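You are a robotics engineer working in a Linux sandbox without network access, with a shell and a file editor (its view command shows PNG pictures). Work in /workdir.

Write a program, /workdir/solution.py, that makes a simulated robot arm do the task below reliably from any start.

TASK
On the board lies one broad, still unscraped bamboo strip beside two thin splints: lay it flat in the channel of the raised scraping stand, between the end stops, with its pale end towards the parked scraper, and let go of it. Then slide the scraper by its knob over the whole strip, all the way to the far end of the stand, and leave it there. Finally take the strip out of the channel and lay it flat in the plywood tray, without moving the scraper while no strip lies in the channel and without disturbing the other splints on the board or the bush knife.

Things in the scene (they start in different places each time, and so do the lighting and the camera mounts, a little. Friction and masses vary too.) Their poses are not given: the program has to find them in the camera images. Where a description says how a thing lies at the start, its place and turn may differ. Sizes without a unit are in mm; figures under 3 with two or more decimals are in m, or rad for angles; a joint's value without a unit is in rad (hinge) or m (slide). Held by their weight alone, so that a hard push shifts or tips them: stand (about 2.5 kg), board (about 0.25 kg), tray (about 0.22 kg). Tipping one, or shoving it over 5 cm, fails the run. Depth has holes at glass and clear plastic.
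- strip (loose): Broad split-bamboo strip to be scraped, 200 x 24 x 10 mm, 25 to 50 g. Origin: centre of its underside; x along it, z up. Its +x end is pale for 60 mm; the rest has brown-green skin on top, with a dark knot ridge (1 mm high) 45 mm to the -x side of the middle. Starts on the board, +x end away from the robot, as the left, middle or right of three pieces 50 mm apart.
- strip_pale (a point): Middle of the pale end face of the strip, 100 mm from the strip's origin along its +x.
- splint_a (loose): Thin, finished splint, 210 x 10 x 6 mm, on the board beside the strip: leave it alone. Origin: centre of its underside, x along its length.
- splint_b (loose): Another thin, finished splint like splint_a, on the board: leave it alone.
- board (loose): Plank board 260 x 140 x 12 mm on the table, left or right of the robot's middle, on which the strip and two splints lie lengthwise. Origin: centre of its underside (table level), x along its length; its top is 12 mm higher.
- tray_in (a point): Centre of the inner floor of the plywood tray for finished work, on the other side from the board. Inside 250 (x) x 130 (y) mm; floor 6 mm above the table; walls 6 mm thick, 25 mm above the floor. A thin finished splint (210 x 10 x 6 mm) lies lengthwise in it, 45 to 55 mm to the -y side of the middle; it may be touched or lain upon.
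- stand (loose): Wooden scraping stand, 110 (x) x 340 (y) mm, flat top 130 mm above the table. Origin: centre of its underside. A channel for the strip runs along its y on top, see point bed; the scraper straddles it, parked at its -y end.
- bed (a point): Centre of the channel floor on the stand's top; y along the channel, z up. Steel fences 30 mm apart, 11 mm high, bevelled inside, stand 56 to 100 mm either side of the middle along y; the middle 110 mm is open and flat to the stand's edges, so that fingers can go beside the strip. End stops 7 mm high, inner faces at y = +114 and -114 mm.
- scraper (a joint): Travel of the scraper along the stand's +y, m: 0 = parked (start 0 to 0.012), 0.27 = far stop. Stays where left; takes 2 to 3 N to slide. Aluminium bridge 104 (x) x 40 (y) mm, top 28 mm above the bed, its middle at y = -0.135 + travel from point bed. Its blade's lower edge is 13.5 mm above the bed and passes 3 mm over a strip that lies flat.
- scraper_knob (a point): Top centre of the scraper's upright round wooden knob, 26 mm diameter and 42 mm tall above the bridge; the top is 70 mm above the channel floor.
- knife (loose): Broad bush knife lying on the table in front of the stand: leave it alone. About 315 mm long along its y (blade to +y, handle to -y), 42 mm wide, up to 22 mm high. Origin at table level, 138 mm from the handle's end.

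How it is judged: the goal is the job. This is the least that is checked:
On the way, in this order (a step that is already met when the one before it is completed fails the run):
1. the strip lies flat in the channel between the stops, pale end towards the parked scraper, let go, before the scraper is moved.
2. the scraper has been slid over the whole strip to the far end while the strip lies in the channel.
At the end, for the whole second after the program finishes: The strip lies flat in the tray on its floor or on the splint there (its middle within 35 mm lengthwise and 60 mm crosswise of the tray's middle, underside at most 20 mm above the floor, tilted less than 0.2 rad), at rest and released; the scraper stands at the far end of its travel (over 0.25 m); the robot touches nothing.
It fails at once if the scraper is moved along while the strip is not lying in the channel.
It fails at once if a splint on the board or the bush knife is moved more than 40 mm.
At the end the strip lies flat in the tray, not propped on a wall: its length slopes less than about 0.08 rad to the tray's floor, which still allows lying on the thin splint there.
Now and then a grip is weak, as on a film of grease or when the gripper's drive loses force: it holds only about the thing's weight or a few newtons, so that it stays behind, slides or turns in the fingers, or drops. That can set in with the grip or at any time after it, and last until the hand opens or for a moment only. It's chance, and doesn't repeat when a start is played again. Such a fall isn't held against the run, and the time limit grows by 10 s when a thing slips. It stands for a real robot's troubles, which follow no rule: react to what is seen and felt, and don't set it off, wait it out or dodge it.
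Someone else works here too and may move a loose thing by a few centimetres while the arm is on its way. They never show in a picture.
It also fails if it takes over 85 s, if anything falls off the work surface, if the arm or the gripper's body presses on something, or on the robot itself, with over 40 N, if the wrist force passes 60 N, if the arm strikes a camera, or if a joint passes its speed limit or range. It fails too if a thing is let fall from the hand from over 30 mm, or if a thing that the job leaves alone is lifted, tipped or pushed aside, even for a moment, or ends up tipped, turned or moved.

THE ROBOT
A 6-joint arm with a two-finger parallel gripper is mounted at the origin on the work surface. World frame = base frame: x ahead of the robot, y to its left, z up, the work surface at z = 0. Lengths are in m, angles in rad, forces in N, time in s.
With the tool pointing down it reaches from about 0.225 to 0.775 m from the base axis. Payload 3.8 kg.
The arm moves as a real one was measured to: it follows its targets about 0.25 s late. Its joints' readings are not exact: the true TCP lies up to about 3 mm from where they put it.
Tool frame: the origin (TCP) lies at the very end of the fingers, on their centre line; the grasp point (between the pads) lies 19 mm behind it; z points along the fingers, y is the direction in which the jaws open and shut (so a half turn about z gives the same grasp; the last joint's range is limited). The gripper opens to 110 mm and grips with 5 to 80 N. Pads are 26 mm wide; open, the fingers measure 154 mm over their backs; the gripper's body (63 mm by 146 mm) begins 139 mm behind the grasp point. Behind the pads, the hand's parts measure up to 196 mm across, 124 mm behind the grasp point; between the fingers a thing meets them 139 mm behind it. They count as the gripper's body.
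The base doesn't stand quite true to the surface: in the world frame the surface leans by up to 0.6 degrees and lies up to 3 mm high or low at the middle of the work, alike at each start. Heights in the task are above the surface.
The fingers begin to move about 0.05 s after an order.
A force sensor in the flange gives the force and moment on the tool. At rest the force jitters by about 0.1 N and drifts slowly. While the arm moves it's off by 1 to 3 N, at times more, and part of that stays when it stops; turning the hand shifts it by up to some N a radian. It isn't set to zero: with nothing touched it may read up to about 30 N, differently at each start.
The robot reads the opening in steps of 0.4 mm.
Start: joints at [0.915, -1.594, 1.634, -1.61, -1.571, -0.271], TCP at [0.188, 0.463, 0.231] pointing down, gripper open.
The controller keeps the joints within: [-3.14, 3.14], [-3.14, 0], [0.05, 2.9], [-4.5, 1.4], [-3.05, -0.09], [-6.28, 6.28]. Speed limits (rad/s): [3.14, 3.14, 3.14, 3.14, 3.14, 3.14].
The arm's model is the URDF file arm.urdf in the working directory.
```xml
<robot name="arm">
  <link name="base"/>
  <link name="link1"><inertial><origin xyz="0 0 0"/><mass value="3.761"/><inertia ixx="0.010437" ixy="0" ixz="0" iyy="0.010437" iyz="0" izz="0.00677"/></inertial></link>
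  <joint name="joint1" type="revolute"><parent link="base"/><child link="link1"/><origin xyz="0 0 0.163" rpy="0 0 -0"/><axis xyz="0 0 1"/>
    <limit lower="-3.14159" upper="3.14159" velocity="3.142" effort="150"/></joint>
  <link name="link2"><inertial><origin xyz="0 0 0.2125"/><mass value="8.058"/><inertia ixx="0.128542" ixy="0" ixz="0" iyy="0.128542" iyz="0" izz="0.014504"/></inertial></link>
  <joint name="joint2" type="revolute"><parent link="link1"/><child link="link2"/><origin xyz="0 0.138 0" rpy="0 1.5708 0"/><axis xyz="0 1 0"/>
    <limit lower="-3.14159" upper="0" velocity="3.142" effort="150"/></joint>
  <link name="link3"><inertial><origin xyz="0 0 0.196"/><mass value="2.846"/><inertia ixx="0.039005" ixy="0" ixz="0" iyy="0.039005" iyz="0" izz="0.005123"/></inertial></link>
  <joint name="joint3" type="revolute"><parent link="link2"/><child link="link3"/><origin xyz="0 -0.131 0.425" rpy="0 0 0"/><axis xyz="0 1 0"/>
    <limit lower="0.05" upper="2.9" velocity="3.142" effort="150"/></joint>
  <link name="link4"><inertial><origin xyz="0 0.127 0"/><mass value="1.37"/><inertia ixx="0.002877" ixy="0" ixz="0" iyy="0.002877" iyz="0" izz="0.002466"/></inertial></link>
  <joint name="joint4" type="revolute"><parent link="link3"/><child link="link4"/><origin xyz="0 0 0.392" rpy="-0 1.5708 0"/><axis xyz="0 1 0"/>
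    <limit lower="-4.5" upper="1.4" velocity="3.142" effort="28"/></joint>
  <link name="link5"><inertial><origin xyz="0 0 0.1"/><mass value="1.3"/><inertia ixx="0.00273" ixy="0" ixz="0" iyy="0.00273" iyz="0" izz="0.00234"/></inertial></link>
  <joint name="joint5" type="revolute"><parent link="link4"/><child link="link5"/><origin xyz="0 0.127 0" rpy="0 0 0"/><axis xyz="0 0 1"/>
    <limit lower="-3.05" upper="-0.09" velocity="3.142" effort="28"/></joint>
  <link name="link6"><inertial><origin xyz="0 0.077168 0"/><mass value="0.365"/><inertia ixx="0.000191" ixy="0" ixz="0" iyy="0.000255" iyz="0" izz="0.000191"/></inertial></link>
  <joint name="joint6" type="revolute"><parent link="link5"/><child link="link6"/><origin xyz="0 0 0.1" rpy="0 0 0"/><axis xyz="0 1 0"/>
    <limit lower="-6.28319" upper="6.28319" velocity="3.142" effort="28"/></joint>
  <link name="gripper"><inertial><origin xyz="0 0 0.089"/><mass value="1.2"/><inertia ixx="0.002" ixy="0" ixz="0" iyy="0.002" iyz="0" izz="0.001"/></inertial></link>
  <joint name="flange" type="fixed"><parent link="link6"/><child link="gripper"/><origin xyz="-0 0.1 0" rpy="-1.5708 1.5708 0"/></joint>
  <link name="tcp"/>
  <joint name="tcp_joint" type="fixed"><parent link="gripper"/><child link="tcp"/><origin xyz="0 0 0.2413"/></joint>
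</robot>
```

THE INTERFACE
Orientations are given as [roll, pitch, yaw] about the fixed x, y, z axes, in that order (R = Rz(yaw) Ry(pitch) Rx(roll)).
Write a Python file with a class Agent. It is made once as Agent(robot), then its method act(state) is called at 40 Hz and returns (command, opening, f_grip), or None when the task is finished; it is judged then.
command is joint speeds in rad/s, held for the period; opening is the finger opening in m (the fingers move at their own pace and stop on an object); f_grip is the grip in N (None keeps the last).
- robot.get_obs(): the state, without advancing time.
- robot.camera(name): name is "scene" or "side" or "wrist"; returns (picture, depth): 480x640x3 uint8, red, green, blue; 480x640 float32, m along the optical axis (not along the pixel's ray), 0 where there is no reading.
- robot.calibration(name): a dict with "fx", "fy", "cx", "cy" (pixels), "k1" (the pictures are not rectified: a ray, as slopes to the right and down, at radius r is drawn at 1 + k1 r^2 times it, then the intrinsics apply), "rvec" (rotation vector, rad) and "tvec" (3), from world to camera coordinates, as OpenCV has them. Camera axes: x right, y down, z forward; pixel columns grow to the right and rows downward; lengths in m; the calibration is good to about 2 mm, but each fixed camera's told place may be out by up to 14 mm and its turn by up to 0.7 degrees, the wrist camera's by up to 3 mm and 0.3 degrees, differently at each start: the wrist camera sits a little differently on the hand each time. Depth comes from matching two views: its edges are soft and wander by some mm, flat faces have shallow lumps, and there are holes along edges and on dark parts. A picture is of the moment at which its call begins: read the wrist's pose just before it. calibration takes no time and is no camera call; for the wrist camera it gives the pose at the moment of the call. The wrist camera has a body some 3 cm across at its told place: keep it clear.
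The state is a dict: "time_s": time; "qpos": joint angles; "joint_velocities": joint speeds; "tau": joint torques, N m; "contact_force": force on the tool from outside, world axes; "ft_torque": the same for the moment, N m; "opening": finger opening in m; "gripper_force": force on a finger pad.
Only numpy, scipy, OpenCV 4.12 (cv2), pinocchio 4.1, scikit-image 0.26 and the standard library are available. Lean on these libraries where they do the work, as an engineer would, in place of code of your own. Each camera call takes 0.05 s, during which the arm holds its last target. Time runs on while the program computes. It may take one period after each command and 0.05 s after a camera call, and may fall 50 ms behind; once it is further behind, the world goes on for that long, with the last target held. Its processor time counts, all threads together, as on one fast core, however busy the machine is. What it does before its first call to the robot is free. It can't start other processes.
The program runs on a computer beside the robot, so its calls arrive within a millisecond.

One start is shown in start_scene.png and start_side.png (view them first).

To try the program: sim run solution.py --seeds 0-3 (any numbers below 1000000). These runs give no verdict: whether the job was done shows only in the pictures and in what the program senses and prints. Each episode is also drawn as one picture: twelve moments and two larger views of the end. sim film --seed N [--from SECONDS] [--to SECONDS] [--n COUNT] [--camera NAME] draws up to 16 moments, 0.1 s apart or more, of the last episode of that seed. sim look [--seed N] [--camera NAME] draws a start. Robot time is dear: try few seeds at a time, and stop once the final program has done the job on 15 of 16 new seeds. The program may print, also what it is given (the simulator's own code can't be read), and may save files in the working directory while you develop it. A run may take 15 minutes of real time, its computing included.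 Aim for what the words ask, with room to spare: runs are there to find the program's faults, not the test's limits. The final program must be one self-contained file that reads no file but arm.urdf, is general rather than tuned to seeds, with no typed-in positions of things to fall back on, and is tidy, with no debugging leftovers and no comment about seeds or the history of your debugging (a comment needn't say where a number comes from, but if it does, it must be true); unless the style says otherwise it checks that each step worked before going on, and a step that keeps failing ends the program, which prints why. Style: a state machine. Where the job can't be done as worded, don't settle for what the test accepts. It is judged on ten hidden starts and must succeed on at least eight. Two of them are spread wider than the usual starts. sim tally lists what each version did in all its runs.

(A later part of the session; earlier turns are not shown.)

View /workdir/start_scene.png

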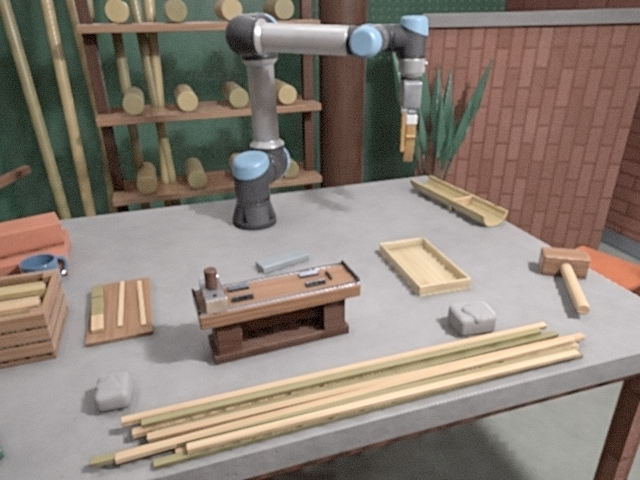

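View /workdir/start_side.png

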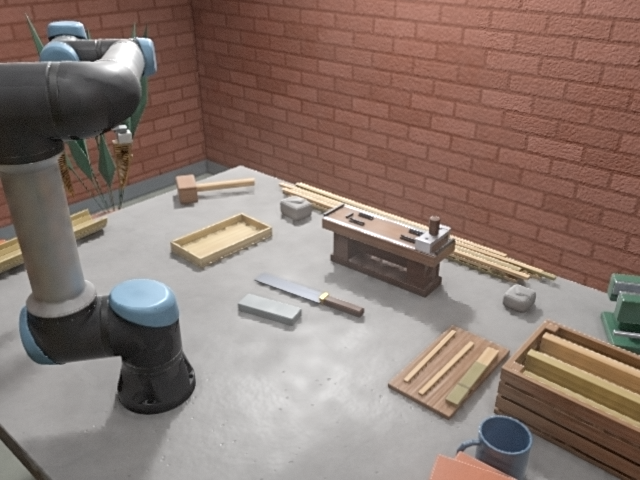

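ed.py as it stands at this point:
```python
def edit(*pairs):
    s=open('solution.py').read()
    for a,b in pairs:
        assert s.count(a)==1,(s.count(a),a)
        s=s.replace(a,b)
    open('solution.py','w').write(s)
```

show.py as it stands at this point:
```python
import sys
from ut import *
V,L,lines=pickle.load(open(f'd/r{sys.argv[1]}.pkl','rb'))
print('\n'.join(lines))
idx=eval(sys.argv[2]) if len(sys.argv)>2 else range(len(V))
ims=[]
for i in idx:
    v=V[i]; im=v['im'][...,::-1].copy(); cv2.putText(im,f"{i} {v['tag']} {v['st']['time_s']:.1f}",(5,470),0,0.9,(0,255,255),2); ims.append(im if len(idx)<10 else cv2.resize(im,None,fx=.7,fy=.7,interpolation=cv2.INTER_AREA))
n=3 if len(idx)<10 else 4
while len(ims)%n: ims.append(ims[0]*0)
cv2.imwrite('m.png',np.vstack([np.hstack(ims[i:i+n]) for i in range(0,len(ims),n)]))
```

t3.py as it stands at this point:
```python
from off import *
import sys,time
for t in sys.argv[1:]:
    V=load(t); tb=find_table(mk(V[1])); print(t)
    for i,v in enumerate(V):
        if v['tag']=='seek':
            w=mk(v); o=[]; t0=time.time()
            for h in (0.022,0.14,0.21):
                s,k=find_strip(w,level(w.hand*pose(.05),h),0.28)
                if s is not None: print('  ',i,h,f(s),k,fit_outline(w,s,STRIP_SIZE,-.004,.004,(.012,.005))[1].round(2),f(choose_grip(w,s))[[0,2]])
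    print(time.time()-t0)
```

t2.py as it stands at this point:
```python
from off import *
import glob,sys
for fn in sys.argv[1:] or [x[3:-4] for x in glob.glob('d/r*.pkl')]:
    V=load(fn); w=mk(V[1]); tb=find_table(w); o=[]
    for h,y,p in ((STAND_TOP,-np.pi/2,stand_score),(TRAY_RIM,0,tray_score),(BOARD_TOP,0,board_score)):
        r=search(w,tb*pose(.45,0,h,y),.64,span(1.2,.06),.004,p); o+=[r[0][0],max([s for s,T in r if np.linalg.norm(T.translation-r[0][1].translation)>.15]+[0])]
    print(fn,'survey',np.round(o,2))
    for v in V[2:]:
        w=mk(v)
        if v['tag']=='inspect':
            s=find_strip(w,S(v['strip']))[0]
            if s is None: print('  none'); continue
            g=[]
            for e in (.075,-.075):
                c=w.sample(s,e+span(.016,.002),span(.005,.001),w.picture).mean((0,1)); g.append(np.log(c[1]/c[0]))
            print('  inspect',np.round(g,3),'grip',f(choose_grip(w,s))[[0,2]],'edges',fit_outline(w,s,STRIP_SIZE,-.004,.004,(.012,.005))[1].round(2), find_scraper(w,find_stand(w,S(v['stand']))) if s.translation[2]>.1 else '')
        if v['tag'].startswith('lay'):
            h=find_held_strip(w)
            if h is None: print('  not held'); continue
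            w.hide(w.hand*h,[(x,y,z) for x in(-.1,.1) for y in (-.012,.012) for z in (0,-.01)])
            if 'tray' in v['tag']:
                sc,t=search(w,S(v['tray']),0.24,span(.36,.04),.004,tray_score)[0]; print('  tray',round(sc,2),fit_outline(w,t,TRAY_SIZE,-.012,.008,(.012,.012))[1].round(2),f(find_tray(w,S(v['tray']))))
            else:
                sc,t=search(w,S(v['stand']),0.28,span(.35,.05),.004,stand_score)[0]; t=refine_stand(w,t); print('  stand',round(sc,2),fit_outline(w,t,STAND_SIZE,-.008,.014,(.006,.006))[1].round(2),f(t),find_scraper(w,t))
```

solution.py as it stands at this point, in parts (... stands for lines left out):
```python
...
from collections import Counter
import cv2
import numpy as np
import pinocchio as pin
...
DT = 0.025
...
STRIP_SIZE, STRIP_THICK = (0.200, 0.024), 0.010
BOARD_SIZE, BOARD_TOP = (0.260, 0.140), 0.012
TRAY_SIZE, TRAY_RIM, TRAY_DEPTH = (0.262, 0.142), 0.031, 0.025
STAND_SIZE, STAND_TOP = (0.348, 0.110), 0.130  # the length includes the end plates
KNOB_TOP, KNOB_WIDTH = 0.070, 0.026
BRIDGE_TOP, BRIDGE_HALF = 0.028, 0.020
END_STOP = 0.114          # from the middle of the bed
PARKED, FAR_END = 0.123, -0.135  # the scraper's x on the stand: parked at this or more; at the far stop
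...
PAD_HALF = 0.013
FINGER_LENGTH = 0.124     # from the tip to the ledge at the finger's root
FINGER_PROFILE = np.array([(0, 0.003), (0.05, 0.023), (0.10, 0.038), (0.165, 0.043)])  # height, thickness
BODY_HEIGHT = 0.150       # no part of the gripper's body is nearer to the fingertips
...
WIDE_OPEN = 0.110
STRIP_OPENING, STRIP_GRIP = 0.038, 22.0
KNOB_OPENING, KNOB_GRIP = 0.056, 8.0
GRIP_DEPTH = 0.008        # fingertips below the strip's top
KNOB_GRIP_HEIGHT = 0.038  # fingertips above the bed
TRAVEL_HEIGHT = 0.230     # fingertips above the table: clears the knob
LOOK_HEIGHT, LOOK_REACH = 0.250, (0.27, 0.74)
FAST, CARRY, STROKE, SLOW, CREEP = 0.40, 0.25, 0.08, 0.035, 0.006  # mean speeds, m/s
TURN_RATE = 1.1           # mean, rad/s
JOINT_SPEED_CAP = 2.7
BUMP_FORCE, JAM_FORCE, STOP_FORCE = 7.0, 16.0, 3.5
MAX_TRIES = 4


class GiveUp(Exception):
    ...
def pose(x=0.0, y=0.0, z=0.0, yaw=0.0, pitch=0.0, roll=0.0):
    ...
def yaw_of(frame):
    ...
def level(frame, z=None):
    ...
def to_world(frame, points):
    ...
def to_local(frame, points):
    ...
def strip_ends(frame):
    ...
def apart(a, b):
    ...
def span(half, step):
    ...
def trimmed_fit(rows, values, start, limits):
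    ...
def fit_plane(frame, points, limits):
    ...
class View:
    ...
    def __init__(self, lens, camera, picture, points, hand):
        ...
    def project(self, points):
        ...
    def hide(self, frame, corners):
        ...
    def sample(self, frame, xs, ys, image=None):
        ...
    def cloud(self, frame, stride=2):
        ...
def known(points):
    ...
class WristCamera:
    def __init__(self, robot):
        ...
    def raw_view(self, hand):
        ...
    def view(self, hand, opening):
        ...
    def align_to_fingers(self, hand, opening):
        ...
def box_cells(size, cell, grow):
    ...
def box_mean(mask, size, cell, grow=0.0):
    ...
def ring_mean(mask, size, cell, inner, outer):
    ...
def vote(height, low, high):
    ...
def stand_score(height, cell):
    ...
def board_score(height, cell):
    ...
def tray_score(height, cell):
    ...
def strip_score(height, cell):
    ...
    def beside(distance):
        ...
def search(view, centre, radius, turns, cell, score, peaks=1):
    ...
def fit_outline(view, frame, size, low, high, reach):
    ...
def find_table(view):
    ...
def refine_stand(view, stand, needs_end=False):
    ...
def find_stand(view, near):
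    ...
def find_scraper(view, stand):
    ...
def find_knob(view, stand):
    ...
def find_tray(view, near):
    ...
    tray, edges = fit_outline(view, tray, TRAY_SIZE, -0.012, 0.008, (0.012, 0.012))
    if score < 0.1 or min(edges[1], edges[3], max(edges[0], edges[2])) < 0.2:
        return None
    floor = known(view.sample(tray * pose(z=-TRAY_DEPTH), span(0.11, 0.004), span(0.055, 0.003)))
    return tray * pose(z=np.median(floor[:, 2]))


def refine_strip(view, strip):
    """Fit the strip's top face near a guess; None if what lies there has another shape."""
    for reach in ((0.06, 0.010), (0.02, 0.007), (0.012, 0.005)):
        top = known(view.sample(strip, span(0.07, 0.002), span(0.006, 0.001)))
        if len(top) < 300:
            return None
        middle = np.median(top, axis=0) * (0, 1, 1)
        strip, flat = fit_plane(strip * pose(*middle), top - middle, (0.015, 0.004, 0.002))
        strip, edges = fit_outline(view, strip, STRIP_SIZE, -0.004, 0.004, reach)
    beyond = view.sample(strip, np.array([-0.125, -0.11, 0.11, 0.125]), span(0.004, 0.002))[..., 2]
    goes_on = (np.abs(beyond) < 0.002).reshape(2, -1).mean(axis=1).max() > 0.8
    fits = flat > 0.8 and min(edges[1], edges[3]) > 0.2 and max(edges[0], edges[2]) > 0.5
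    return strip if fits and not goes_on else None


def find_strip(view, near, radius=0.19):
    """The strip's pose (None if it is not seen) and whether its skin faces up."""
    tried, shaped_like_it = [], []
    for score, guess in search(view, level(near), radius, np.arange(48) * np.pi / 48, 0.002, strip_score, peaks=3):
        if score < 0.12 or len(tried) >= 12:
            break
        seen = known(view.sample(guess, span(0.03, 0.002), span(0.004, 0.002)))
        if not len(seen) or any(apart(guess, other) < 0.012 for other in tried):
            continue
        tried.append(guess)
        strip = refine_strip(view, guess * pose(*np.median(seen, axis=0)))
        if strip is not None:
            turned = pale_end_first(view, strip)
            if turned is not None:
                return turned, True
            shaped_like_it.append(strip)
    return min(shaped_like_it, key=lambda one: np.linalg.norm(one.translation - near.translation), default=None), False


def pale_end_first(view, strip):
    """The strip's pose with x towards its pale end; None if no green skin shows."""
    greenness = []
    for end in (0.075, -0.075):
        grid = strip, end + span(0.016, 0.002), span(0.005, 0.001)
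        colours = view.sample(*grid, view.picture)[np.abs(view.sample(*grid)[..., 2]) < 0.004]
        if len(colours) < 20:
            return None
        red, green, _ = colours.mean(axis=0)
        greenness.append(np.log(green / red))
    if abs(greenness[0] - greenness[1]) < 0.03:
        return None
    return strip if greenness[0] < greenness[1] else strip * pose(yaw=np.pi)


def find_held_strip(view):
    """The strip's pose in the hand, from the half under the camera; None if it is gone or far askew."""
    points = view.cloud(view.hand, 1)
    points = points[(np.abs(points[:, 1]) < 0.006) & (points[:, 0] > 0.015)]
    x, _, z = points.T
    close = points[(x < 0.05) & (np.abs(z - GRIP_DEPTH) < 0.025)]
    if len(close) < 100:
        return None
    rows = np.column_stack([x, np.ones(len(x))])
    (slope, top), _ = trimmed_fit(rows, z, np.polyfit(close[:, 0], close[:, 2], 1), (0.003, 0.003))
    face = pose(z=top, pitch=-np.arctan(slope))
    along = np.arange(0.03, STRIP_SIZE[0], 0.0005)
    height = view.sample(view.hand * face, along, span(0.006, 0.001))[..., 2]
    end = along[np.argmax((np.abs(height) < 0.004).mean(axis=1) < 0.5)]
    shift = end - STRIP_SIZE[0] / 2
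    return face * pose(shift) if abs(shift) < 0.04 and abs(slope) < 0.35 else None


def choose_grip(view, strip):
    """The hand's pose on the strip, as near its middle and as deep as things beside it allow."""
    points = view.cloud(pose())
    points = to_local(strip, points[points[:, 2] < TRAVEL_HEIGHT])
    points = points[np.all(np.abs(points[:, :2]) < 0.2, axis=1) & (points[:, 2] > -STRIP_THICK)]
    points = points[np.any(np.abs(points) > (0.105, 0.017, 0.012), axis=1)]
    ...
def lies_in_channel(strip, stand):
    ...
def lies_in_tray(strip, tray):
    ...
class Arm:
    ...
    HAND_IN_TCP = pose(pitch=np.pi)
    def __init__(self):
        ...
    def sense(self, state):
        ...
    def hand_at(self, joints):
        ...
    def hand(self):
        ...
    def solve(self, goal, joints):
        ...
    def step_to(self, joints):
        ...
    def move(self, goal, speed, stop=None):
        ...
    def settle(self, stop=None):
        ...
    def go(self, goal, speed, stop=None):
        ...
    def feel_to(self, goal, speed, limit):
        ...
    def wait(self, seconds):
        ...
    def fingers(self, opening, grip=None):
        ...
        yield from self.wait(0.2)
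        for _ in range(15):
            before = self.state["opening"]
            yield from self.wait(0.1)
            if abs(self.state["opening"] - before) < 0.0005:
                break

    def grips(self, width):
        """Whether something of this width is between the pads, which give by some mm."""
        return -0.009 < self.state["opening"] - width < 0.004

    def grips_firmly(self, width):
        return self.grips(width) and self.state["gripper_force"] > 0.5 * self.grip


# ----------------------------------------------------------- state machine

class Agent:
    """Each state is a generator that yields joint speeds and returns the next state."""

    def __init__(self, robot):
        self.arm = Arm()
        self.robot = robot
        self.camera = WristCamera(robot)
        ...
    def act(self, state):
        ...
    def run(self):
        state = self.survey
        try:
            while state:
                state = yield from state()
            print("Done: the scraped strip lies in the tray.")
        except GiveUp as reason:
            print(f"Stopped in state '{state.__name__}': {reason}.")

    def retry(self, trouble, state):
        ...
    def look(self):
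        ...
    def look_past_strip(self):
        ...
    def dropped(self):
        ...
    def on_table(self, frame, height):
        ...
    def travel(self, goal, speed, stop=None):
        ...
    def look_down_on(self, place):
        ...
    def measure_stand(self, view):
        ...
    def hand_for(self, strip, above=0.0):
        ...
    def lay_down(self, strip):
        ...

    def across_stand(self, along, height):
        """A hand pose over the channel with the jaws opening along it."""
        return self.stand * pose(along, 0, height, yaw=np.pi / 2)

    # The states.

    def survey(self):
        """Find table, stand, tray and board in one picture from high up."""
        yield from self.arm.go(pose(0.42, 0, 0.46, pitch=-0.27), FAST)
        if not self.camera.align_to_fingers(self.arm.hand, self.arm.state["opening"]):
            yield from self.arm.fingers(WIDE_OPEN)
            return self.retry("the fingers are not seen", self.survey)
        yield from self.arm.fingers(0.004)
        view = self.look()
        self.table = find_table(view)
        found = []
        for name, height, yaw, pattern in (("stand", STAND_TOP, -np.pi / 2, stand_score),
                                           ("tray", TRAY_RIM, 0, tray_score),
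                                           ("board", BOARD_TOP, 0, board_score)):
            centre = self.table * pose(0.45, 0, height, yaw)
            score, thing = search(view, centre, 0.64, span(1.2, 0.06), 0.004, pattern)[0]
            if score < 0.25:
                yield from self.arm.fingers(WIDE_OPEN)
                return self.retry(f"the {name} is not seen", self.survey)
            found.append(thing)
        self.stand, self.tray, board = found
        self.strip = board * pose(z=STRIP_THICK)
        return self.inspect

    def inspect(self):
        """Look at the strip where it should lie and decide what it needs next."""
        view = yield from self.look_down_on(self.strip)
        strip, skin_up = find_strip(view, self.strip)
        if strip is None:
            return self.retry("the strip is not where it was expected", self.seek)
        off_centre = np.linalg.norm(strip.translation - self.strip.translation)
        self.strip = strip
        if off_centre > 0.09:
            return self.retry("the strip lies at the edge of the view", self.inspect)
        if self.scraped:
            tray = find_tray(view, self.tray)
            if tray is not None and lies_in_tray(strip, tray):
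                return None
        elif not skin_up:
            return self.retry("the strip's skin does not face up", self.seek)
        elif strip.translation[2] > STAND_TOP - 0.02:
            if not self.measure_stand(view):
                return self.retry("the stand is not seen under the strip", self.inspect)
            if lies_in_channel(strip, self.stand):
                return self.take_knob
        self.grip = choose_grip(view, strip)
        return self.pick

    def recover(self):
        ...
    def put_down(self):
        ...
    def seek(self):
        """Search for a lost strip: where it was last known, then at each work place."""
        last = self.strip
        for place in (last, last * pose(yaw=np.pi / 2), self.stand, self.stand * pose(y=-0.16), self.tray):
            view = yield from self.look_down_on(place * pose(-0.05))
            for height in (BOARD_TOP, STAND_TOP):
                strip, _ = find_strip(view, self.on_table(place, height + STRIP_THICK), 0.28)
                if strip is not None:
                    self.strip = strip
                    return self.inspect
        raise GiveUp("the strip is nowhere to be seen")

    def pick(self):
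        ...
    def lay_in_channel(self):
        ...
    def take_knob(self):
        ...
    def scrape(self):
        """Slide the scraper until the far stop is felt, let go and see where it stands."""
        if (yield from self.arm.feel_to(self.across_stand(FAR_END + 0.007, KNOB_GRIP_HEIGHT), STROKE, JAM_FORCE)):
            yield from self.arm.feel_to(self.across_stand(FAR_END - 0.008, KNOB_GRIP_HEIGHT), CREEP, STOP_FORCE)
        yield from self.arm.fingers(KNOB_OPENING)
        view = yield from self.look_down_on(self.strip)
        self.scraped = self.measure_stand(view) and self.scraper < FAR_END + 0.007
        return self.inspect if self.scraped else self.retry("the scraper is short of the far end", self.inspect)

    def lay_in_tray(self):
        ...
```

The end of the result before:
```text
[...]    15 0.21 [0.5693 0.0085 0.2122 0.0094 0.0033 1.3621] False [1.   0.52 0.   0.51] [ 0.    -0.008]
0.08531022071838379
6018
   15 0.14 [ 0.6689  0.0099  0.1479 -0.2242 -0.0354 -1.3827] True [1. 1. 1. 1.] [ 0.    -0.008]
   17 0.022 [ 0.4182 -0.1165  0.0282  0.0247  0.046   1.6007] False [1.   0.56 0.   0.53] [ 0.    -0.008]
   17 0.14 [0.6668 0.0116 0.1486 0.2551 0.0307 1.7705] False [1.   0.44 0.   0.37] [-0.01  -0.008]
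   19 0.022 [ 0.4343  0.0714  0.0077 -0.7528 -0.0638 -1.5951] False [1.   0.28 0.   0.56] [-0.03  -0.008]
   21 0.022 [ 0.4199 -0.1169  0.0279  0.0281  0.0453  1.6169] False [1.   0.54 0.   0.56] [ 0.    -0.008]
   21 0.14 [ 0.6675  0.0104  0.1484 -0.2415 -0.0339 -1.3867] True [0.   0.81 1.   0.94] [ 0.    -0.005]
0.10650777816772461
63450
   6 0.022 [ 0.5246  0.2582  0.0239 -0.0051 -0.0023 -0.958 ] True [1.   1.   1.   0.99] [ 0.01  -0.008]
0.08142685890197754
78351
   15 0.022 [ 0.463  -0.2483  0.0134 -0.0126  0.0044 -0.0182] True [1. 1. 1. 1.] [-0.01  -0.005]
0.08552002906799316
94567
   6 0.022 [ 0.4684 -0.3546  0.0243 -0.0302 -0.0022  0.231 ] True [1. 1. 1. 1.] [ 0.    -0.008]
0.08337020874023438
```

```bash
cd /workdir; python3 - <<'E'
from ed import edit
s=open('solution.py').read()
def between(a,b): return s[s.index(a):s.index(b)]
edit(
('''def refine_strip(view, strip):
    """Fit the strip's top face near a guess; None if what lies there has another shape."""''',
'''def refine_strip(view, strip, side_share=0.2):
    """Fit the strip's top face near a guess; None if what lies there has another shape."""'''),
("min(edges[1], edges[3]) > 0.2 and max(edges[0], edges[2]) > 0.5","min(edges[1], edges[3]) > side_share and max(edges[0], edges[2]) > 0.5"),
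(between("def find_strip(","def find_held_strip"),'''def pale_end_first(view, strip):
    """The pose turned so that x is towards the pale end; None unless pale wood and green skin show."""
    greenness = []
    for end in (0.075, -0.075):
        grid = strip, end + span(0.016, 0.002), span(0.005, 0.001)
        colours = view.sample(*grid, view.picture)[np.abs(view.sample(*grid)[..., 2]) < 0.004]
        if len(colours) < 20:
            return None
        red, green, blue = colours.mean(axis=0)
        if blue > 0.92 * red:
            return None
        greenness.append(np.log(green / red))
    if abs(greenness[0] - greenness[1]) < 0.025:
        return None
    return strip if greenness[0] < greenness[1] else strip * pose(yaw=np.pi)


def find_strip(view, near, radius=0.19):
    tried = []
    for score, guess in search(view, level(near), radius, np.arange(48) * np.pi / 48, 0.002, strip_score, peaks=3):
        if score < 0.12 or len(tried) >= 12:
            break
        seen = known(view.sample(guess, span(0.03, 0.002), span(0.004, 0.002)))
        if not len(seen) or any(apart(guess, other) < 0.012 for other in tried):
            continue
        tried.append(guess)
        bar = refine_strip(view, guess * pose(*np.median(seen, axis=0)), side_share=0.6)
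        strip = None if bar is None else pale_end_first(view, bar)
        if strip is not None:
            return strip
    return None


'''),
("strip, skin_up = find_strip","strip = find_strip"),
("""        elif not skin_up:
            return self.retry("the strip's skin does not face up", self.seek)
""",""),
("""                return self.take_knob
""","""                return self.take_knob
            if self.scraper < PARKED - 0.01:
                return self.retry("the strip lies askew with the scraper on its way", self.inspect)
"""),
("""(BOARD_TOP, STAND_TOP):
                strip, _ =""","""(BOARD_TOP, STAND_TOP, STAND_TOP / 2, STAND_TOP + KNOB_TOP):
                strip ="""),
("the strip is nowhere to be seen","the strip is nowhere to be seen lying skin up"),
(between("    def survey(self)","    def inspect(self)"),'''    def calibrate(self):
        """Rise above the work and find out how the camera sits on the hand."""
        yield from self.arm.go(OVERVIEW, FAST)
        if not self.camera.align_to_fingers(self.arm.hand, self.arm.state["opening"]):
            return self.retry("the fingers are not seen", self.calibrate)
        return self.survey

    def survey(self):
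        """Find table, stand, tray and board, drawing the shut fingers back if they hide one."""
        yield from self.arm.fingers(0.004)
        wanted = {"stand": (STAND_TOP, -np.pi / 2, stand_score),
                  "tray": (TRAY_RIM, 0, tray_score),
                  "board": (BOARD_TOP, 0, board_score)}
        found = {}
        for x, y in ((0, 0), (-0.1, 0), (-0.08, 0.2), (-0.08, -0.2)):
            yield from self.arm.go(pose(x, y) * OVERVIEW, CARRY)
            view = self.look()
            self.table = find_table(view)
            for name in wanted.keys() - found.keys():
                height, yaw, pattern = wanted[name]
                centre = self.on_table(OVERVIEW, height) * pose(yaw=yaw)
                score, thing = search(view, centre, 0.68, span(1.2, 0.06), 0.004, pattern)[0]
                if score > 0.4:
                    found[name] = thing
            if len(found) == len(wanted):
                self.stand, self.tray, self.strip = found["stand"], found["tray"], found["board"] * pose(z=STRIP_THICK)
                return self.inspect
        raise GiveUp("not seen: " + ", ".join(wanted.keys() - found.keys()))

'''),
("state = self.survey\n","state = self.calibrate\n"),
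("""class Agent:""","""OVERVIEW = pose(0.42, 0, 0.46, pitch=-0.27)  # hand pose from which the camera takes in the arm's reach


class Agent:"""),
("TURN_RATE = 1.1 ","TURN_RATE = 1.0 "),
)
E
sed -i 's/s,k=find_strip/k=1;s=find_strip/; s/(0.022,0.14,0.21)/(0.022,0.14,0.075,0.21)/' t3.py; sed -i "s/S(v\['strip'\]))\[0\]/S(v['strip']))/; s/g.append(np.log(c\[1\]\/c\[0\]))/g+=[np.log(c[1]\/c[0]),c[2]\/c[0],c[0]]/" t2.py; python3 t3.py 88345 6018; python3 t2.py > t2.out; grep -E "none|survey" t2.out; grep inspect t2.out | cut -c1-62 | awk 'NR%2'
```

```text
88345
   6 0.21 [ 0.5701  0.0084  0.2119  0.0097 -0.0019 -1.7814] 1 [1. 1. 1. 1.] [ 0.    -0.008]
   7 0.21 [ 0.5685  0.005   0.2122  0.0011  0.0029 -1.7883] 1 [0.   1.   1.   0.77] [ 0.    -0.008]
0.1099083423614502
6018
   15 0.14 [ 0.6689  0.0099  0.1479 -0.2242 -0.0354 -1.3827] 1 [1. 1. 1. 1.] [ 0.    -0.008]
   21 0.14 [ 0.6675  0.0104  0.1484 -0.2415 -0.0339 -1.3867] 1 [0.   0.81 1.   0.94] [ 0.    -0.005]
0.1430361270904541
72998 survey [0.9  0.   0.86 0.1  0.91 0.25]
78351 survey [0.9  0.   0.85 0.09 0.89 0.  ]
6371 survey [0.88 0.   0.86 0.09 0.88 0.  ]
73815 survey [0.89 0.   0.84 0.1  0.94 0.26]
80585 survey [0.87 0.   0.81 0.1  0.93 0.  ]
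73283 survey [0.88 0.   0.88 0.09 0.88 0.  ]
6018 survey [0.86 0.   0.85 0.1  0.9  0.26]
  none
  none
  none
  none
7223 survey [0.86 0.   0.77 0.1  0.93 0.  ]
90257 survey [0.91 0.   0.83 0.11 0.93 0.  ]
53565 survey [0.89 0.   0.87 0.09 0.93 0.  ]
491072 survey [0.9  0.   0.77 0.08 0.92 0.  ]
81253 survey [0.86 0.   0.82 0.1  0.78 0.  ]
80564 survey [0.87 0.   0.84 0.08 0.92 0.  ]
11324 survey [0.89 0.   0.83 0.1  0.92 0.  ]
17725 survey [0.89 0.   0.86 0.09 0.94 0.  ]
94567 survey [0.9  0.   0.83 0.11 0.93 0.  ]
37398 survey [0.9  0.   0.82 0.1  0.91 0.  ]
81316 survey [0.92 0.   0.79 0.11 0.94 0.  ]
88345 survey [0.89 0.   0.62 0.09 0.93 0.26]
  none
  none
70948 survey [0.91 0.   0.83 0.1  0.94 0.  ]
63450 survey [0.89 0.   0.88 0.1  0.91 0.  ]
  inspect [ -0.14    0.719 188.048  -0.071   0.741 147.118] gr
  inspect [ -0.184   0.667 142.187  -0.059   0.763 160.016] gr
  inspect [ -0.178   0.675 149.412  -0.068   0.72  132.037] gr
  inspect [ -0.176   0.665 165.037  -0.064   0.737 145.968] gr
  inspect [ -0.178   0.66  165.342  -0.064   0.759  93.401] gr
  inspect [ -0.173   0.682 146.658  -0.069   0.699 120.749] gr
  inspect [ -0.167   0.692 174.289  -0.065   0.716 153.171] gr
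  inspect [ -0.145   0.705 178.353  -0.069   0.704 126.877] gr
  inspect [ -0.144   0.706 186.171  -0.063   0.73   87.503] gr
  inspect [ -0.197   0.651 176.936  -0.079   0.717 137.636] gr
  inspect [ -0.197   0.646 180.652  -0.081   0.724 109.374] gr
  inspect [ -0.186   0.667 151.412  -0.069   0.72  120.872] gr
  inspect [ -0.181   0.674 169.909  -0.063   0.755 132.818] gr
  inspect [ -0.195   0.647 170.925  -0.067   0.738 147.193] gr
  inspect [ -0.198   0.647 159.872  -0.069   0.75  147.364] gr
  inspect [ -0.169   0.688 179.364  -0.073   0.732 147.171] gr
  inspect [ -0.168   0.691 181.171  -0.075   0.722 148.15 ] gr
  inspect [ -0.172   0.675 182.128  -0.06    0.756 146.834] gr
  inspect [ -0.175   0.671 181.107  -0.061   0.759 148.701] gr
  inspect [ -0.172   0.668 187.588  -0.064   0.712 157.294] gr
  inspect [ -0.175   0.658 168.583  -0.065   0.707 136.107] gr
  inspect [ -0.193   0.671 180.829  -0.068   0.74  156.128] gr
  inspect [ -0.19    0.668 168.086  -0.079   0.693 135.037] gr
  inspect [ -0.176   0.688 193.021  -0.066   0.74  149.353] gr
  inspect [ -0.177   0.686 192.556  -0.07    0.732 123.54 ] gr
  inspect [ -0.179   0.686 182.749  -0.07    0.725 143.428] gr
  inspect [ -0.179   0.686 182.84   -0.07    0.725 143.353] gr
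  inspect [ -0.161   0.685 183.834  -0.056   0.759 144.636] gr
  inspect [ -0.166   0.68  180.508  -0.058   0.745 141.968] gr
  inspect [ -0.162   0.696 201.898  -0.061   0.747 151.658] gr
  inspect [ -0.189   0.655 140.326  -0.063   0.738 146.39 ] gr
  inspect [ -0.167   0.683 127.775  -0.084   0.691 130.995] gr
  inspect [ -0.16    0.687 168.636  -0.064   0.752 147.872] gr
  inspect [ -0.163   0.688 174.62   -0.063   0.71  136.845] gr
  inspect [ -0.167   0.68  176.61   -0.062   0.755 102.155] gr
  inspect [ -0.161   0.684 150.668  -0.07    0.732 122.209] gr
  inspect [ -0.159   0.686 173.775  -0.067   0.751 155.824] gr
  inspect [ -0.16    0.68  161.251  -0.077   0.704 125.722] gr
  inspect [ -0.168   0.685 166.396  -0.061   0.712 127.524] gr
  inspect [ -0.161   0.697 183.727  -0.058   0.718 139.075] gr
  inspect [ -0.158   0.709 181.016  -0.069   0.72  139.668] gr
  inspect [ -0.164   0.698 179.551  -0.052   0.79  154.005] gr
  inspect [ -0.167   0.693 176.166  -0.061   0.748 146.118] gr
```

```bash
cd /workdir; python3 - <<'E'
from ed import edit
edit(("""        view = yield from self.look_down_on(self.strip)
        strip = find""","""        misses = self.setbacks["the strip is not where it was expected"]
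        view = yield from self.look_down_on(self.strip * pose(-0.035 * (misses % 2)))  # a new angle against glare
        strip = find"""))
E
cat solution.py hook.py drop.py > devdrop.py; sim run devdrop.py --seeds 18,21 | cut -c1-150; sed -n '/^# -* state machine/,$p' solution.py
```

```text
seed 18: ran (23.66 s, 0.96 s of it while the program computed)
  peaks (forces smoothed over 0.04 s; joint_speed as a share of its limit): {'wrist_N': 2.28, 'joint_speed': 0.79}
  printed:
    tag 88345 off [-0.0012 -0.0004  0.0015] stand [ 0.5855  0.1316  0.1322  0.0012 -0.0041 -1.692 ] tray [ 0.5753  0.3873  0.0321 -0.0043 -0.0002  0.1
      held [-0.0005  0.0077  0.001 ]
    test drop at 11.611404685436746 lay_in_channel
    11.9 s: the strip slipped on its way; going to 'recover'.
    Stopped in state 'seek': the strip is nowhere to be seen lying skin up.
seed 21: ran (52.02 s, 0.17 s of it while the program computed)
  peaks (forces smoothed over 0.04 s; joint_speed as a share of its limit): {'wrist_N': 7.69, 'joint_speed': 0.74}
  printed:
    tag 6018 off [ 0.0018 -0.0003  0.0008] stand [ 0.68    0.0453  0.1347  0.0021 -0.0079 -1.633 ] tray [ 0.4102 -0.3846  0.0388 -0.0082  0.0003  0.23
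      held [-0.001   0.0075  0.0018]
      in stand [-0.0061 -0.0009  0.01   -0.0051  0.0047  0.0106] knob 0.1295262589263196
      in stand [-0.0048 -0.0007  0.01    0.0063  0.0049  0.0108] knob -0.1334089167909423
      held [-0.0005  0.0076  0.0012]
    test drop at 35.31370563930195 lay_in_tray
    35.6 s: the strip slipped on its way; going to 'recover'.
      in stand [ 0.0392 -0.0117  0.0162  0.0585 -0.0184  0.2745] knob -0.1334089167909423
      held [-0.0015  0.0076  0.0005]
      in tray [ 0.0003 -0.001  -0.014   0.0064 -0.0016  0.0032]
    Done: the scraped strip lies in the tray.
seed 18 drawn, picture: /workdir/pics/film_27_18.png
seed 21 drawn, picture: /workdir/pics/film_27_21.png
2 run
# ----------------------------------------------------------- state machine

OVERVIEW = pose(0.42, 0, 0.46, pitch=-0.27)  # hand pose from which the camera takes in the arm's reach


class Agent:
    """Each state is a generator that yields joint speeds and returns the next state."""

    def __init__(self, robot):
        self.arm = Arm()
        self.robot = robot
        self.camera = WristCamera(robot)
        self.table = self.stand = self.tray = self.strip = None
        self.scraper = None  # its x on the stand
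        self.held = None     # the strip in the hand's frame
        self.grip = None     # the hand in the strip's frame
        self.scraped = False
        self.setbacks = Counter()
        self.machine = self.run()

    def act(self, state):
        self.arm.sense(state)
        command = next(self.machine, None)
        return None if command is None else (command, self.arm.opening, self.arm.grip)

    def run(self):
        state = self.calibrate
        try:
            while state:
                state = yield from state()
            print("Done: the scraped strip lies in the tray.")
        except GiveUp as reason:
            print(f"Stopped in state '{state.__name__}': {reason}.")

    def retry(self, trouble, state):
        self.setbacks[trouble] += 1
        if self.setbacks[trouble] >= MAX_TRIES:
            raise GiveUp(f"{trouble}, {MAX_TRIES} times")
        print(f"{self.arm.state['time_s']:.1f} s: {trouble}; going to '{state.__name__}'.")
        return state

    # Helpers of the states.

    def look(self):
        self.arm.sense(self.robot.get_obs())
        return self.camera.view(self.arm.hand, self.arm.state["opening"])

    def look_past_strip(self):
        """Measure the strip in the hand and return the view without it; None if it is not held."""
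        view = self.look()
        self.held = None if self.dropped() else find_held_strip(view)
        if self.held is None:
            return None
        length, width = STRIP_SIZE
        view.hide(view.hand * self.held, [(x * length, y * width, z) for x in (-0.5, 0.5)
                                          for y in (-0.5, 0.5) for z in (0, -STRIP_THICK)])
        return view

    def dropped(self):
        """Whether the fingers have lost the strip; keeps track of where they last had it."""
        if self.arm.grips(STRIP_SIZE[1]):
            self.strip = self.arm.hand * self.grip.inverse()
            return False
        return True

    def on_table(self, frame, height):
        return self.table * level(self.table.actInv(frame), height)

    def travel(self, goal, speed, stop=None):
        """Go to the goal, by way of the travel height unless it is straight above or below."""
        here = self.arm.hand_at(self.arm.target)
        if apart(level(here, 0), level(goal, 0)) > 0.015:
            for end in (here, goal):
                if end.translation[2] < TRAVEL_HEIGHT - 0.01:
                    if not (yield from self.arm.move(level(end, TRAVEL_HEIGHT), speed, stop)):
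                        return False
        return (yield from self.arm.go(goal, speed, stop))

    def look_down_on(self, place):
        """Rise clear of everything, open the fingers wide and look from above the place."""
        yield from self.arm.move(level(self.arm.hand_at(self.arm.target), LOOK_HEIGHT), FAST)
        self.arm.opening = WIDE_OPEN
        radius = np.linalg.norm(place.translation[:2])
        x, y = place.translation[:2] * np.clip(radius, *LOOK_REACH) / radius
        yield from self.arm.go(pose(x, y, LOOK_HEIGHT, yaw_of(place)), FAST)
        return self.look()

    def measure_stand(self, view):
        stand = find_stand(view, self.stand)
        scraper = None if stand is None else find_scraper(view, stand)
        if scraper is not None:
            self.stand, self.scraper = stand, scraper
        return scraper is not None

    def hand_for(self, strip, above=0.0):
        """The hand's pose that puts the held strip at the given pose."""
        return pose(z=above) * strip * self.held.inverse()

    def lay_down(self, strip):
        """Lower the held strip to a pose and let go; returns False, still holding, if it is blocked."""
        goal = self.hand_for(strip)
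        tips = to_local(strip, to_world(goal, np.array([[PAD_HALF, 0, 0], [-PAD_HALF, 0, 0]])))
        goal = self.hand_for(strip, max(0.0, -STRIP_THICK - tips[:, 2].min()) + 0.0005)
        yield from self.arm.feel_to(goal, 0.7 * SLOW, BUMP_FORCE)
        if self.arm.hand.translation[2] > goal.translation[2] + 0.004 and not self.dropped():
            yield from self.arm.go(pose(z=0.04) * self.arm.hand, CARRY)
            return False
        self.strip = strip
        if self.arm.grips(STRIP_SIZE[1]):
            yield from self.arm.fingers(STRIP_OPENING)
        return True

    def across_stand(self, along, height):
        """A hand pose over the channel with the jaws opening along it."""
        return self.stand * pose(along, 0, height, yaw=np.pi / 2)

    # The states.

    def calibrate(self):
        """Rise above the work and find out how the camera sits on the hand."""
        yield from self.arm.go(OVERVIEW, FAST)
        if not self.camera.align_to_fingers(self.arm.hand, self.arm.state["opening"]):
            return self.retry("the fingers are not seen", self.calibrate)
        return self.survey

    def survey(self):
        """Find table, stand, tray and board, drawing the shut fingers back if they hide one."""
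        yield from self.arm.fingers(0.004)
        wanted = {"stand": (STAND_TOP, -np.pi / 2, stand_score),
                  "tray": (TRAY_RIM, 0, tray_score),
                  "board": (BOARD_TOP, 0, board_score)}
        found = {}
        for x, y in ((0, 0), (-0.1, 0), (-0.08, 0.2), (-0.08, -0.2)):
            yield from self.arm.go(pose(x, y) * OVERVIEW, CARRY)
            view = self.look()
            self.table = find_table(view)
            for name in wanted.keys() - found.keys():
                height, yaw, pattern = wanted[name]
                centre = self.on_table(OVERVIEW, height) * pose(yaw=yaw)
                score, thing = search(view, centre, 0.68, span(1.2, 0.06), 0.004, pattern)[0]
                if score > 0.4:
                    found[name] = thing
            if len(found) == len(wanted):
                self.stand, self.tray, self.strip = found["stand"], found["tray"], found["board"] * pose(z=STRIP_THICK)
                return self.inspect
        raise GiveUp("not seen: " + ", ".join(wanted.keys() - found.keys()))

    def inspect(self):
        """Look at the strip where it should lie and decide what it needs next."""
        misses = self.setbacks["the strip is not where it was expected"]
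        view = yield from self.look_down_on(self.strip * pose(-0.035 * (misses % 2)))  # a new angle against glare
        strip = find_strip(view, self.strip)
        if strip is None:
            return self.retry("the strip is not where it was expected", self.seek)
        off_centre = np.linalg.norm(strip.translation - self.strip.translation)
        self.strip = strip
        if off_centre > 0.09:
            return self.retry("the strip lies at the edge of the view", self.inspect)
        if self.scraped:
            tray = find_tray(view, self.tray)
            if tray is not None and lies_in_tray(strip, tray):
                return None
        elif strip.translation[2] > STAND_TOP - 0.02:
            if not self.measure_stand(view):
                return self.retry("the stand is not seen under the strip", self.inspect)
            if lies_in_channel(strip, self.stand):
                return self.take_knob
            if self.scraper < PARKED - 0.01:
                return self.retry("the strip lies askew with the scraper on its way", self.inspect)
        self.grip = choose_grip(view, strip)
        return self.pick

    def recover(self):
        """The strip no longer sits right in the hand: feel whether it is still there at all."""
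        yield from self.arm.fingers(0.0)
        return self.put_down if self.arm.state["opening"] > 0.003 else self.seek

    def put_down(self):
        """Set a strip that hangs askew down in the tray, where it can be gripped anew."""
        floor = self.tray * pose(z=0.003 - TRAY_DEPTH)
        yield from self.travel(floor * pose(z=0.16), CARRY)
        yield from self.arm.feel_to(floor, SLOW, BUMP_FORCE)
        yield from self.arm.fingers(STRIP_OPENING)
        self.strip = floor
        return self.seek

    def seek(self):
        """Search for a lost strip: where it was last known, then at each work place."""
        last = self.strip
        for place in (last, last * pose(yaw=np.pi / 2), self.stand, self.stand * pose(y=-0.16), self.tray):
            view = yield from self.look_down_on(place * pose(-0.05))
            for height in (BOARD_TOP, STAND_TOP, STAND_TOP / 2, STAND_TOP + KNOB_TOP):
                strip = find_strip(view, self.on_table(place, height + STRIP_THICK), 0.28)
                if strip is not None:
                    self.strip = strip
                    return self.inspect
        raise GiveUp("the strip is nowhere to be seen lying skin up")

    def pick(self):
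        """Look once more from just above the strip, grip it and lift it."""
        self.arm.opening = STRIP_OPENING
        yield from self.travel(self.strip * self.grip * pose(z=0.04), FAST)
        strip = refine_strip(self.look(), self.strip)
        if strip is None or apart(strip, self.strip) > 0.008:
            return self.retry("the strip has moved", self.inspect)
        self.strip = strip
        goal = strip * self.grip
        yield from self.arm.move(goal * pose(z=0.025), SLOW)
        yield from self.arm.feel_to(goal, SLOW, BUMP_FORCE)
        if apart(self.arm.hand, goal) > 0.004:
            yield from self.arm.move(goal * pose(z=0.05), CARRY)
            return self.retry("the fingers were blocked above the strip", self.inspect)
        yield from self.arm.fingers(0.0, STRIP_GRIP)
        if not self.arm.grips_firmly(STRIP_SIZE[1]):
            yield from self.arm.fingers(STRIP_OPENING)
            yield from self.arm.move(goal * pose(z=0.05), CARRY)
            return self.retry("the fingers have no firm hold of the strip", self.inspect)
        yield from self.arm.go(pose(z=0.035) * goal, 2 * SLOW)
        if self.look_past_strip() is None:
            self.strip = strip
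            return self.retry("the strip slipped as it was lifted", self.recover)
        return self.lay_in_tray if self.scraped else self.lay_in_channel

    def lay_in_channel(self):
        """Lay the strip midway between the scraper's bridge and the far end stop, looking on the way down."""
        misses = self.setbacks["the stand is not seen"]
        yield from self.travel(level(self.stand, TRAVEL_HEIGHT) * pose(0.015 * misses, 0, 0.02 * misses),
                               CARRY, self.dropped)
        view = self.look_past_strip()
        if view is None:
            return self.retry("the strip slipped on its way", self.recover)
        if not self.measure_stand(view):
            return self.retry("the stand is not seen", self.lay_in_channel)
        free_end = min(self.scraper, PARKED) - BRIDGE_HALF
        if free_end + END_STOP < STRIP_SIZE[0] + 0.004:
            return self.retry("the scraper stands over the empty channel", self.lay_in_channel)
        seat = pose((free_end - END_STOP) / 2, 0, STRIP_THICK)
        yield from self.arm.move(level(self.hand_for(self.stand * seat), TRAVEL_HEIGHT), CARRY)
        for height in (0.045, 0.018):
            yield from self.arm.go(self.hand_for(self.stand * seat, height), CARRY, self.dropped)
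            view = self.look_past_strip()
            if view is None:
                return self.retry("the strip slipped on its way", self.recover)
            stand, scraper = refine_stand(view, self.stand), find_scraper(view, self.stand)
            if stand is None or scraper is None or max(apart(stand, self.stand), abs(scraper - self.scraper)) > 0.006:
                yield from self.arm.move(level(self.arm.hand, TRAVEL_HEIGHT), CARRY)
                return self.retry("the stand has moved", self.lay_in_channel)
            self.stand = stand
        if not (yield from self.lay_down(self.stand * seat)):
            return self.retry("the strip did not enter the channel", self.lay_in_channel)
        return self.inspect

    def take_knob(self):
        """Grip the knob so that one finger stands behind it."""
        self.arm.opening = KNOB_OPENING
        yield from self.travel(self.across_stand(self.scraper, KNOB_TOP + 0.025), FAST)
        knob = find_knob(self.look(), self.stand)
        if knob is None or np.linalg.norm(knob[:2] - (self.scraper, 0)) > 0.012:
            return self.retry("the knob is not where it was expected", self.inspect)
        if (yield from self.arm.feel_to(self.across_stand(knob[0] - 0.001, KNOB_GRIP_HEIGHT), 2 * SLOW, BUMP_FORCE)):
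            yield from self.arm.fingers(0.0, KNOB_GRIP)
            if self.arm.grips(KNOB_WIDTH):
                return self.scrape
        yield from self.arm.fingers(KNOB_OPENING)
        return self.retry("the knob was not gripped", self.inspect)

    def scrape(self):
        """Slide the scraper until the far stop is felt, let go and see where it stands."""
        if (yield from self.arm.feel_to(self.across_stand(FAR_END + 0.007, KNOB_GRIP_HEIGHT), STROKE, JAM_FORCE)):
            yield from self.arm.feel_to(self.across_stand(FAR_END - 0.008, KNOB_GRIP_HEIGHT), CREEP, STOP_FORCE)
        yield from self.arm.fingers(KNOB_OPENING)
        view = yield from self.look_down_on(self.strip)
        self.scraped = self.measure_stand(view) and self.scraper < FAR_END + 0.007
        return self.inspect if self.scraped else self.retry("the scraper is short of the far end", self.inspect)

    def lay_in_tray(self):
        """Lay the strip lengthwise in the middle of the tray."""
        seat = pose(z=STRIP_THICK - TRAY_DEPTH)
        for height in (0.12, 0.05):
            yield from self.travel(self.hand_for(self.tray * seat, height), CARRY, self.dropped)
            view = self.look_past_strip()
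            if view is None:
                return self.retry("the strip slipped on its way", self.recover)
            tray = find_tray(view, self.tray)
            if tray is None:
                return self.retry("the tray is not seen", self.lay_in_tray)
            self.tray = tray
        yield from self.arm.move(self.hand_for(self.tray * seat, 0.035), CARRY)
        if not (yield from self.lay_down(self.tray * seat)):
            return self.retry("the strip did not reach the tray's floor", self.lay_in_tray)
        return self.inspect
```

```bash
cd /workdir; python3 show.py 88345 "range(5,11)" >/dev/null
```

View /workdir/m.png

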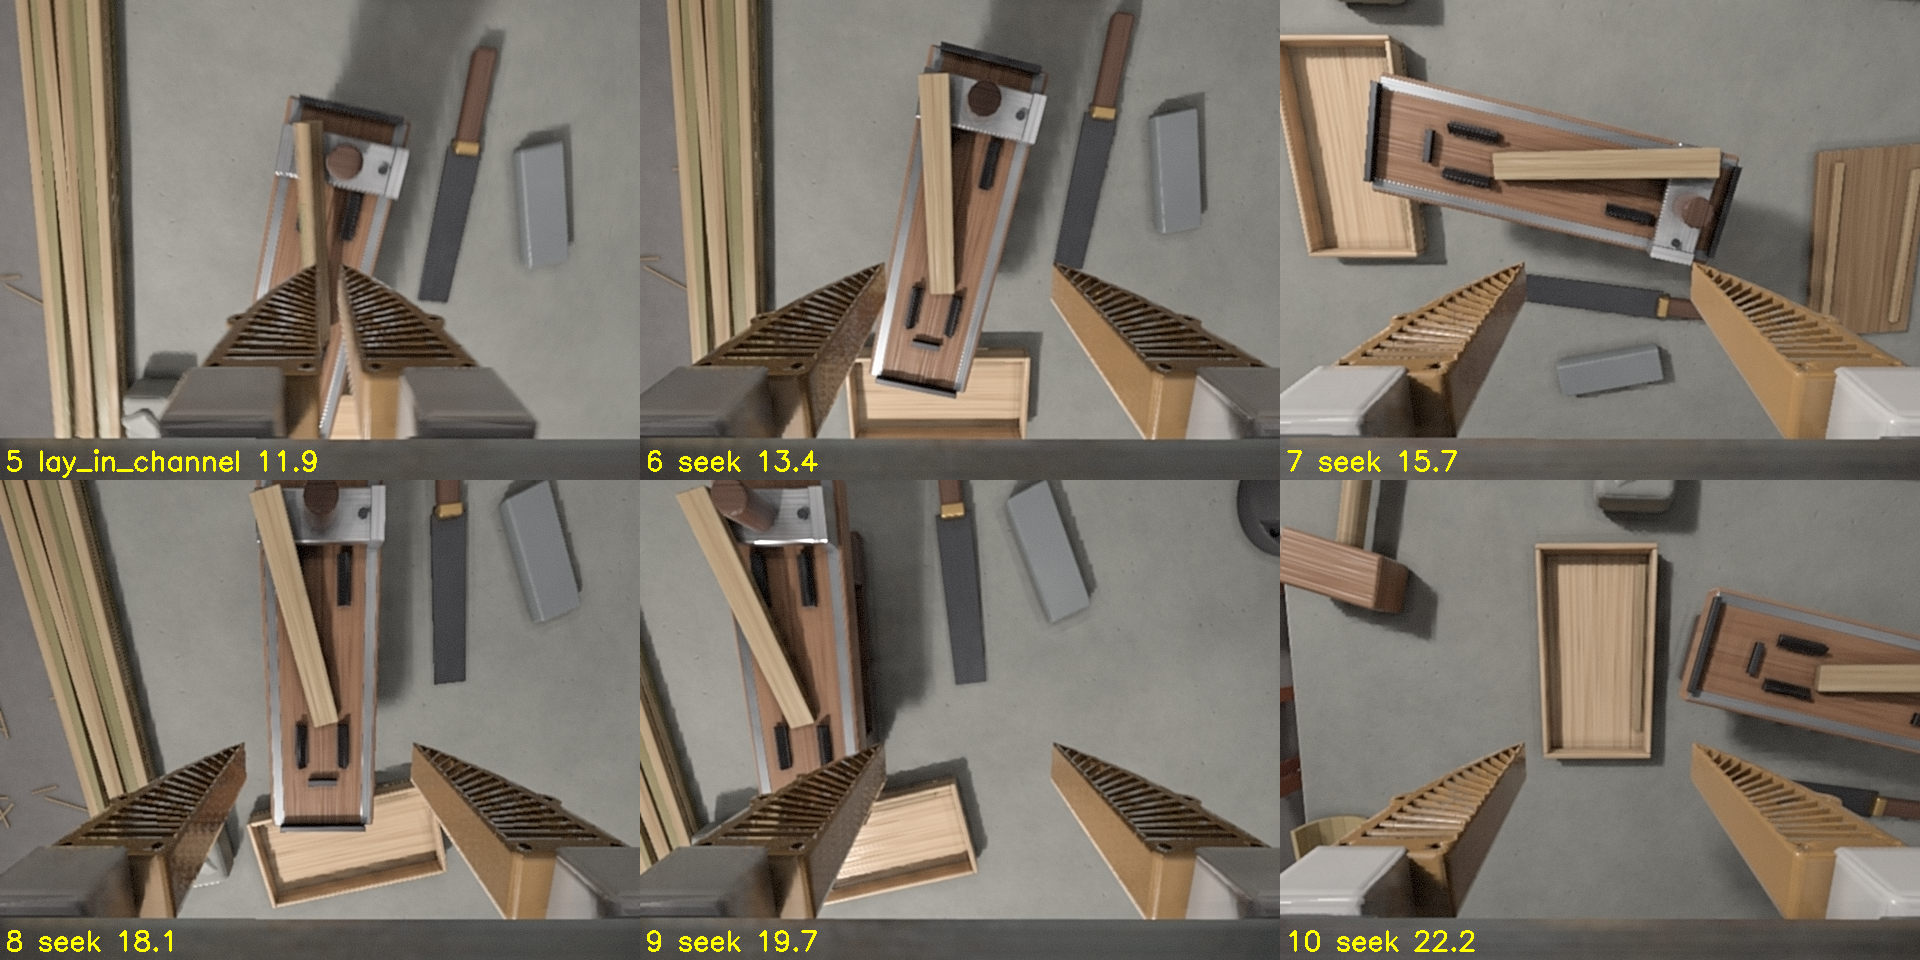

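```bash
cd /workdir; python3 - <<'E'
from ed import edit
s=open('solution.py').read()
def between(a,b): return s[s.index(a):s.index(b)]
edit(
(between("        if (yield from self.arm.feel_to(self.across_stand(knob[0]","    def scrape(self)"),
'''        goal = self.across_stand(knob[0] - 0.001, KNOB_GRIP_HEIGHT)
        if not (yield from self.arm.feel_to(goal, 2 * SLOW, BUMP_FORCE)):
            return self.retry("the fingers were blocked above the knob", self.inspect)
        knob_now = find_knob(self.look(), self.stand)
        if knob_now is None or np.linalg.norm(knob_now - knob) > 0.008:
            return self.retry("the knob has moved", self.inspect)
        yield from self.arm.fingers(0.0, KNOB_GRIP)
        if not self.arm.grips(KNOB_WIDTH):
            yield from self.arm.fingers(KNOB_OPENING)
            return self.retry("the knob was not gripped", self.inspect)
        return self.scrape

'''),
("""        if self.arm.grips(STRIP_SIZE[1]):
            yield from self.arm.fingers(STRIP_OPENING)""","""        if not self.arm.shut():
            yield from self.arm.fingers(STRIP_OPENING)"""),
("""self.put_down if self.arm.state["opening"] > 0.003 else self.seek""","self.seek if self.arm.shut() else self.put_down"),
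("""    def grips(self, width):""","""    def shut(self):
        return self.state["opening"] < 0.003

    def grips(self, width):"""),
)
E
sim run solution.py --seeds 1000-1003
```

```text
seed 1000: ran (43.35 s, 0.1 s of it while the program computed)
  peaks (forces smoothed over 0.04 s; joint_speed as a share of its limit): {'wrist_N': 9.98, 'joint_speed': 0.73}; upsets: ['stand was moved 30 mm at 3.9 s']
  printed:
    Done: the scraped strip lies in the tray.
seed 1001: ran (46.2 s, 0.1 s of it while the program computed)
  peaks (forces smoothed over 0.04 s; joint_speed as a share of its limit): {'wrist_N': 8.57, 'joint_speed': 0.8}; upsets: ['stand was moved 31 mm at 13.7 s']
  printed:
    14.8 s: the stand has moved; going to 'lay_in_channel'.
    Done: the scraped strip lies in the tray.
seed 1002: ran (45.13 s, 0.1 s of it while the program computed)
  peaks (forces smoothed over 0.04 s; joint_speed as a share of its limit): {'wrist_N': 9.31, 'joint_speed': 0.68}
  printed:
    Done: the scraped strip lies in the tray.
seed 1003: ran (43.25 s, 0.1 s of it while the program computed)
  peaks (forces smoothed over 0.04 s; joint_speed as a share of its limit): {'wrist_N': 7.38, 'joint_speed': 0.7}; upsets: ['stand was moved 34 mm at 11.7 s']
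  printed:
    Done: the scraped strip lies in the tray.
seed 1000 drawn, picture: /workdir/pics/film_31_1000.png
seed 1001 drawn, picture: /workdir/pics/film_31_1001.png
seed 1002 drawn, picture: /workdir/pics/film_31_1002.png
seed 1003 drawn, picture: /workdir/pics/film_31_1003.png
4 run
```

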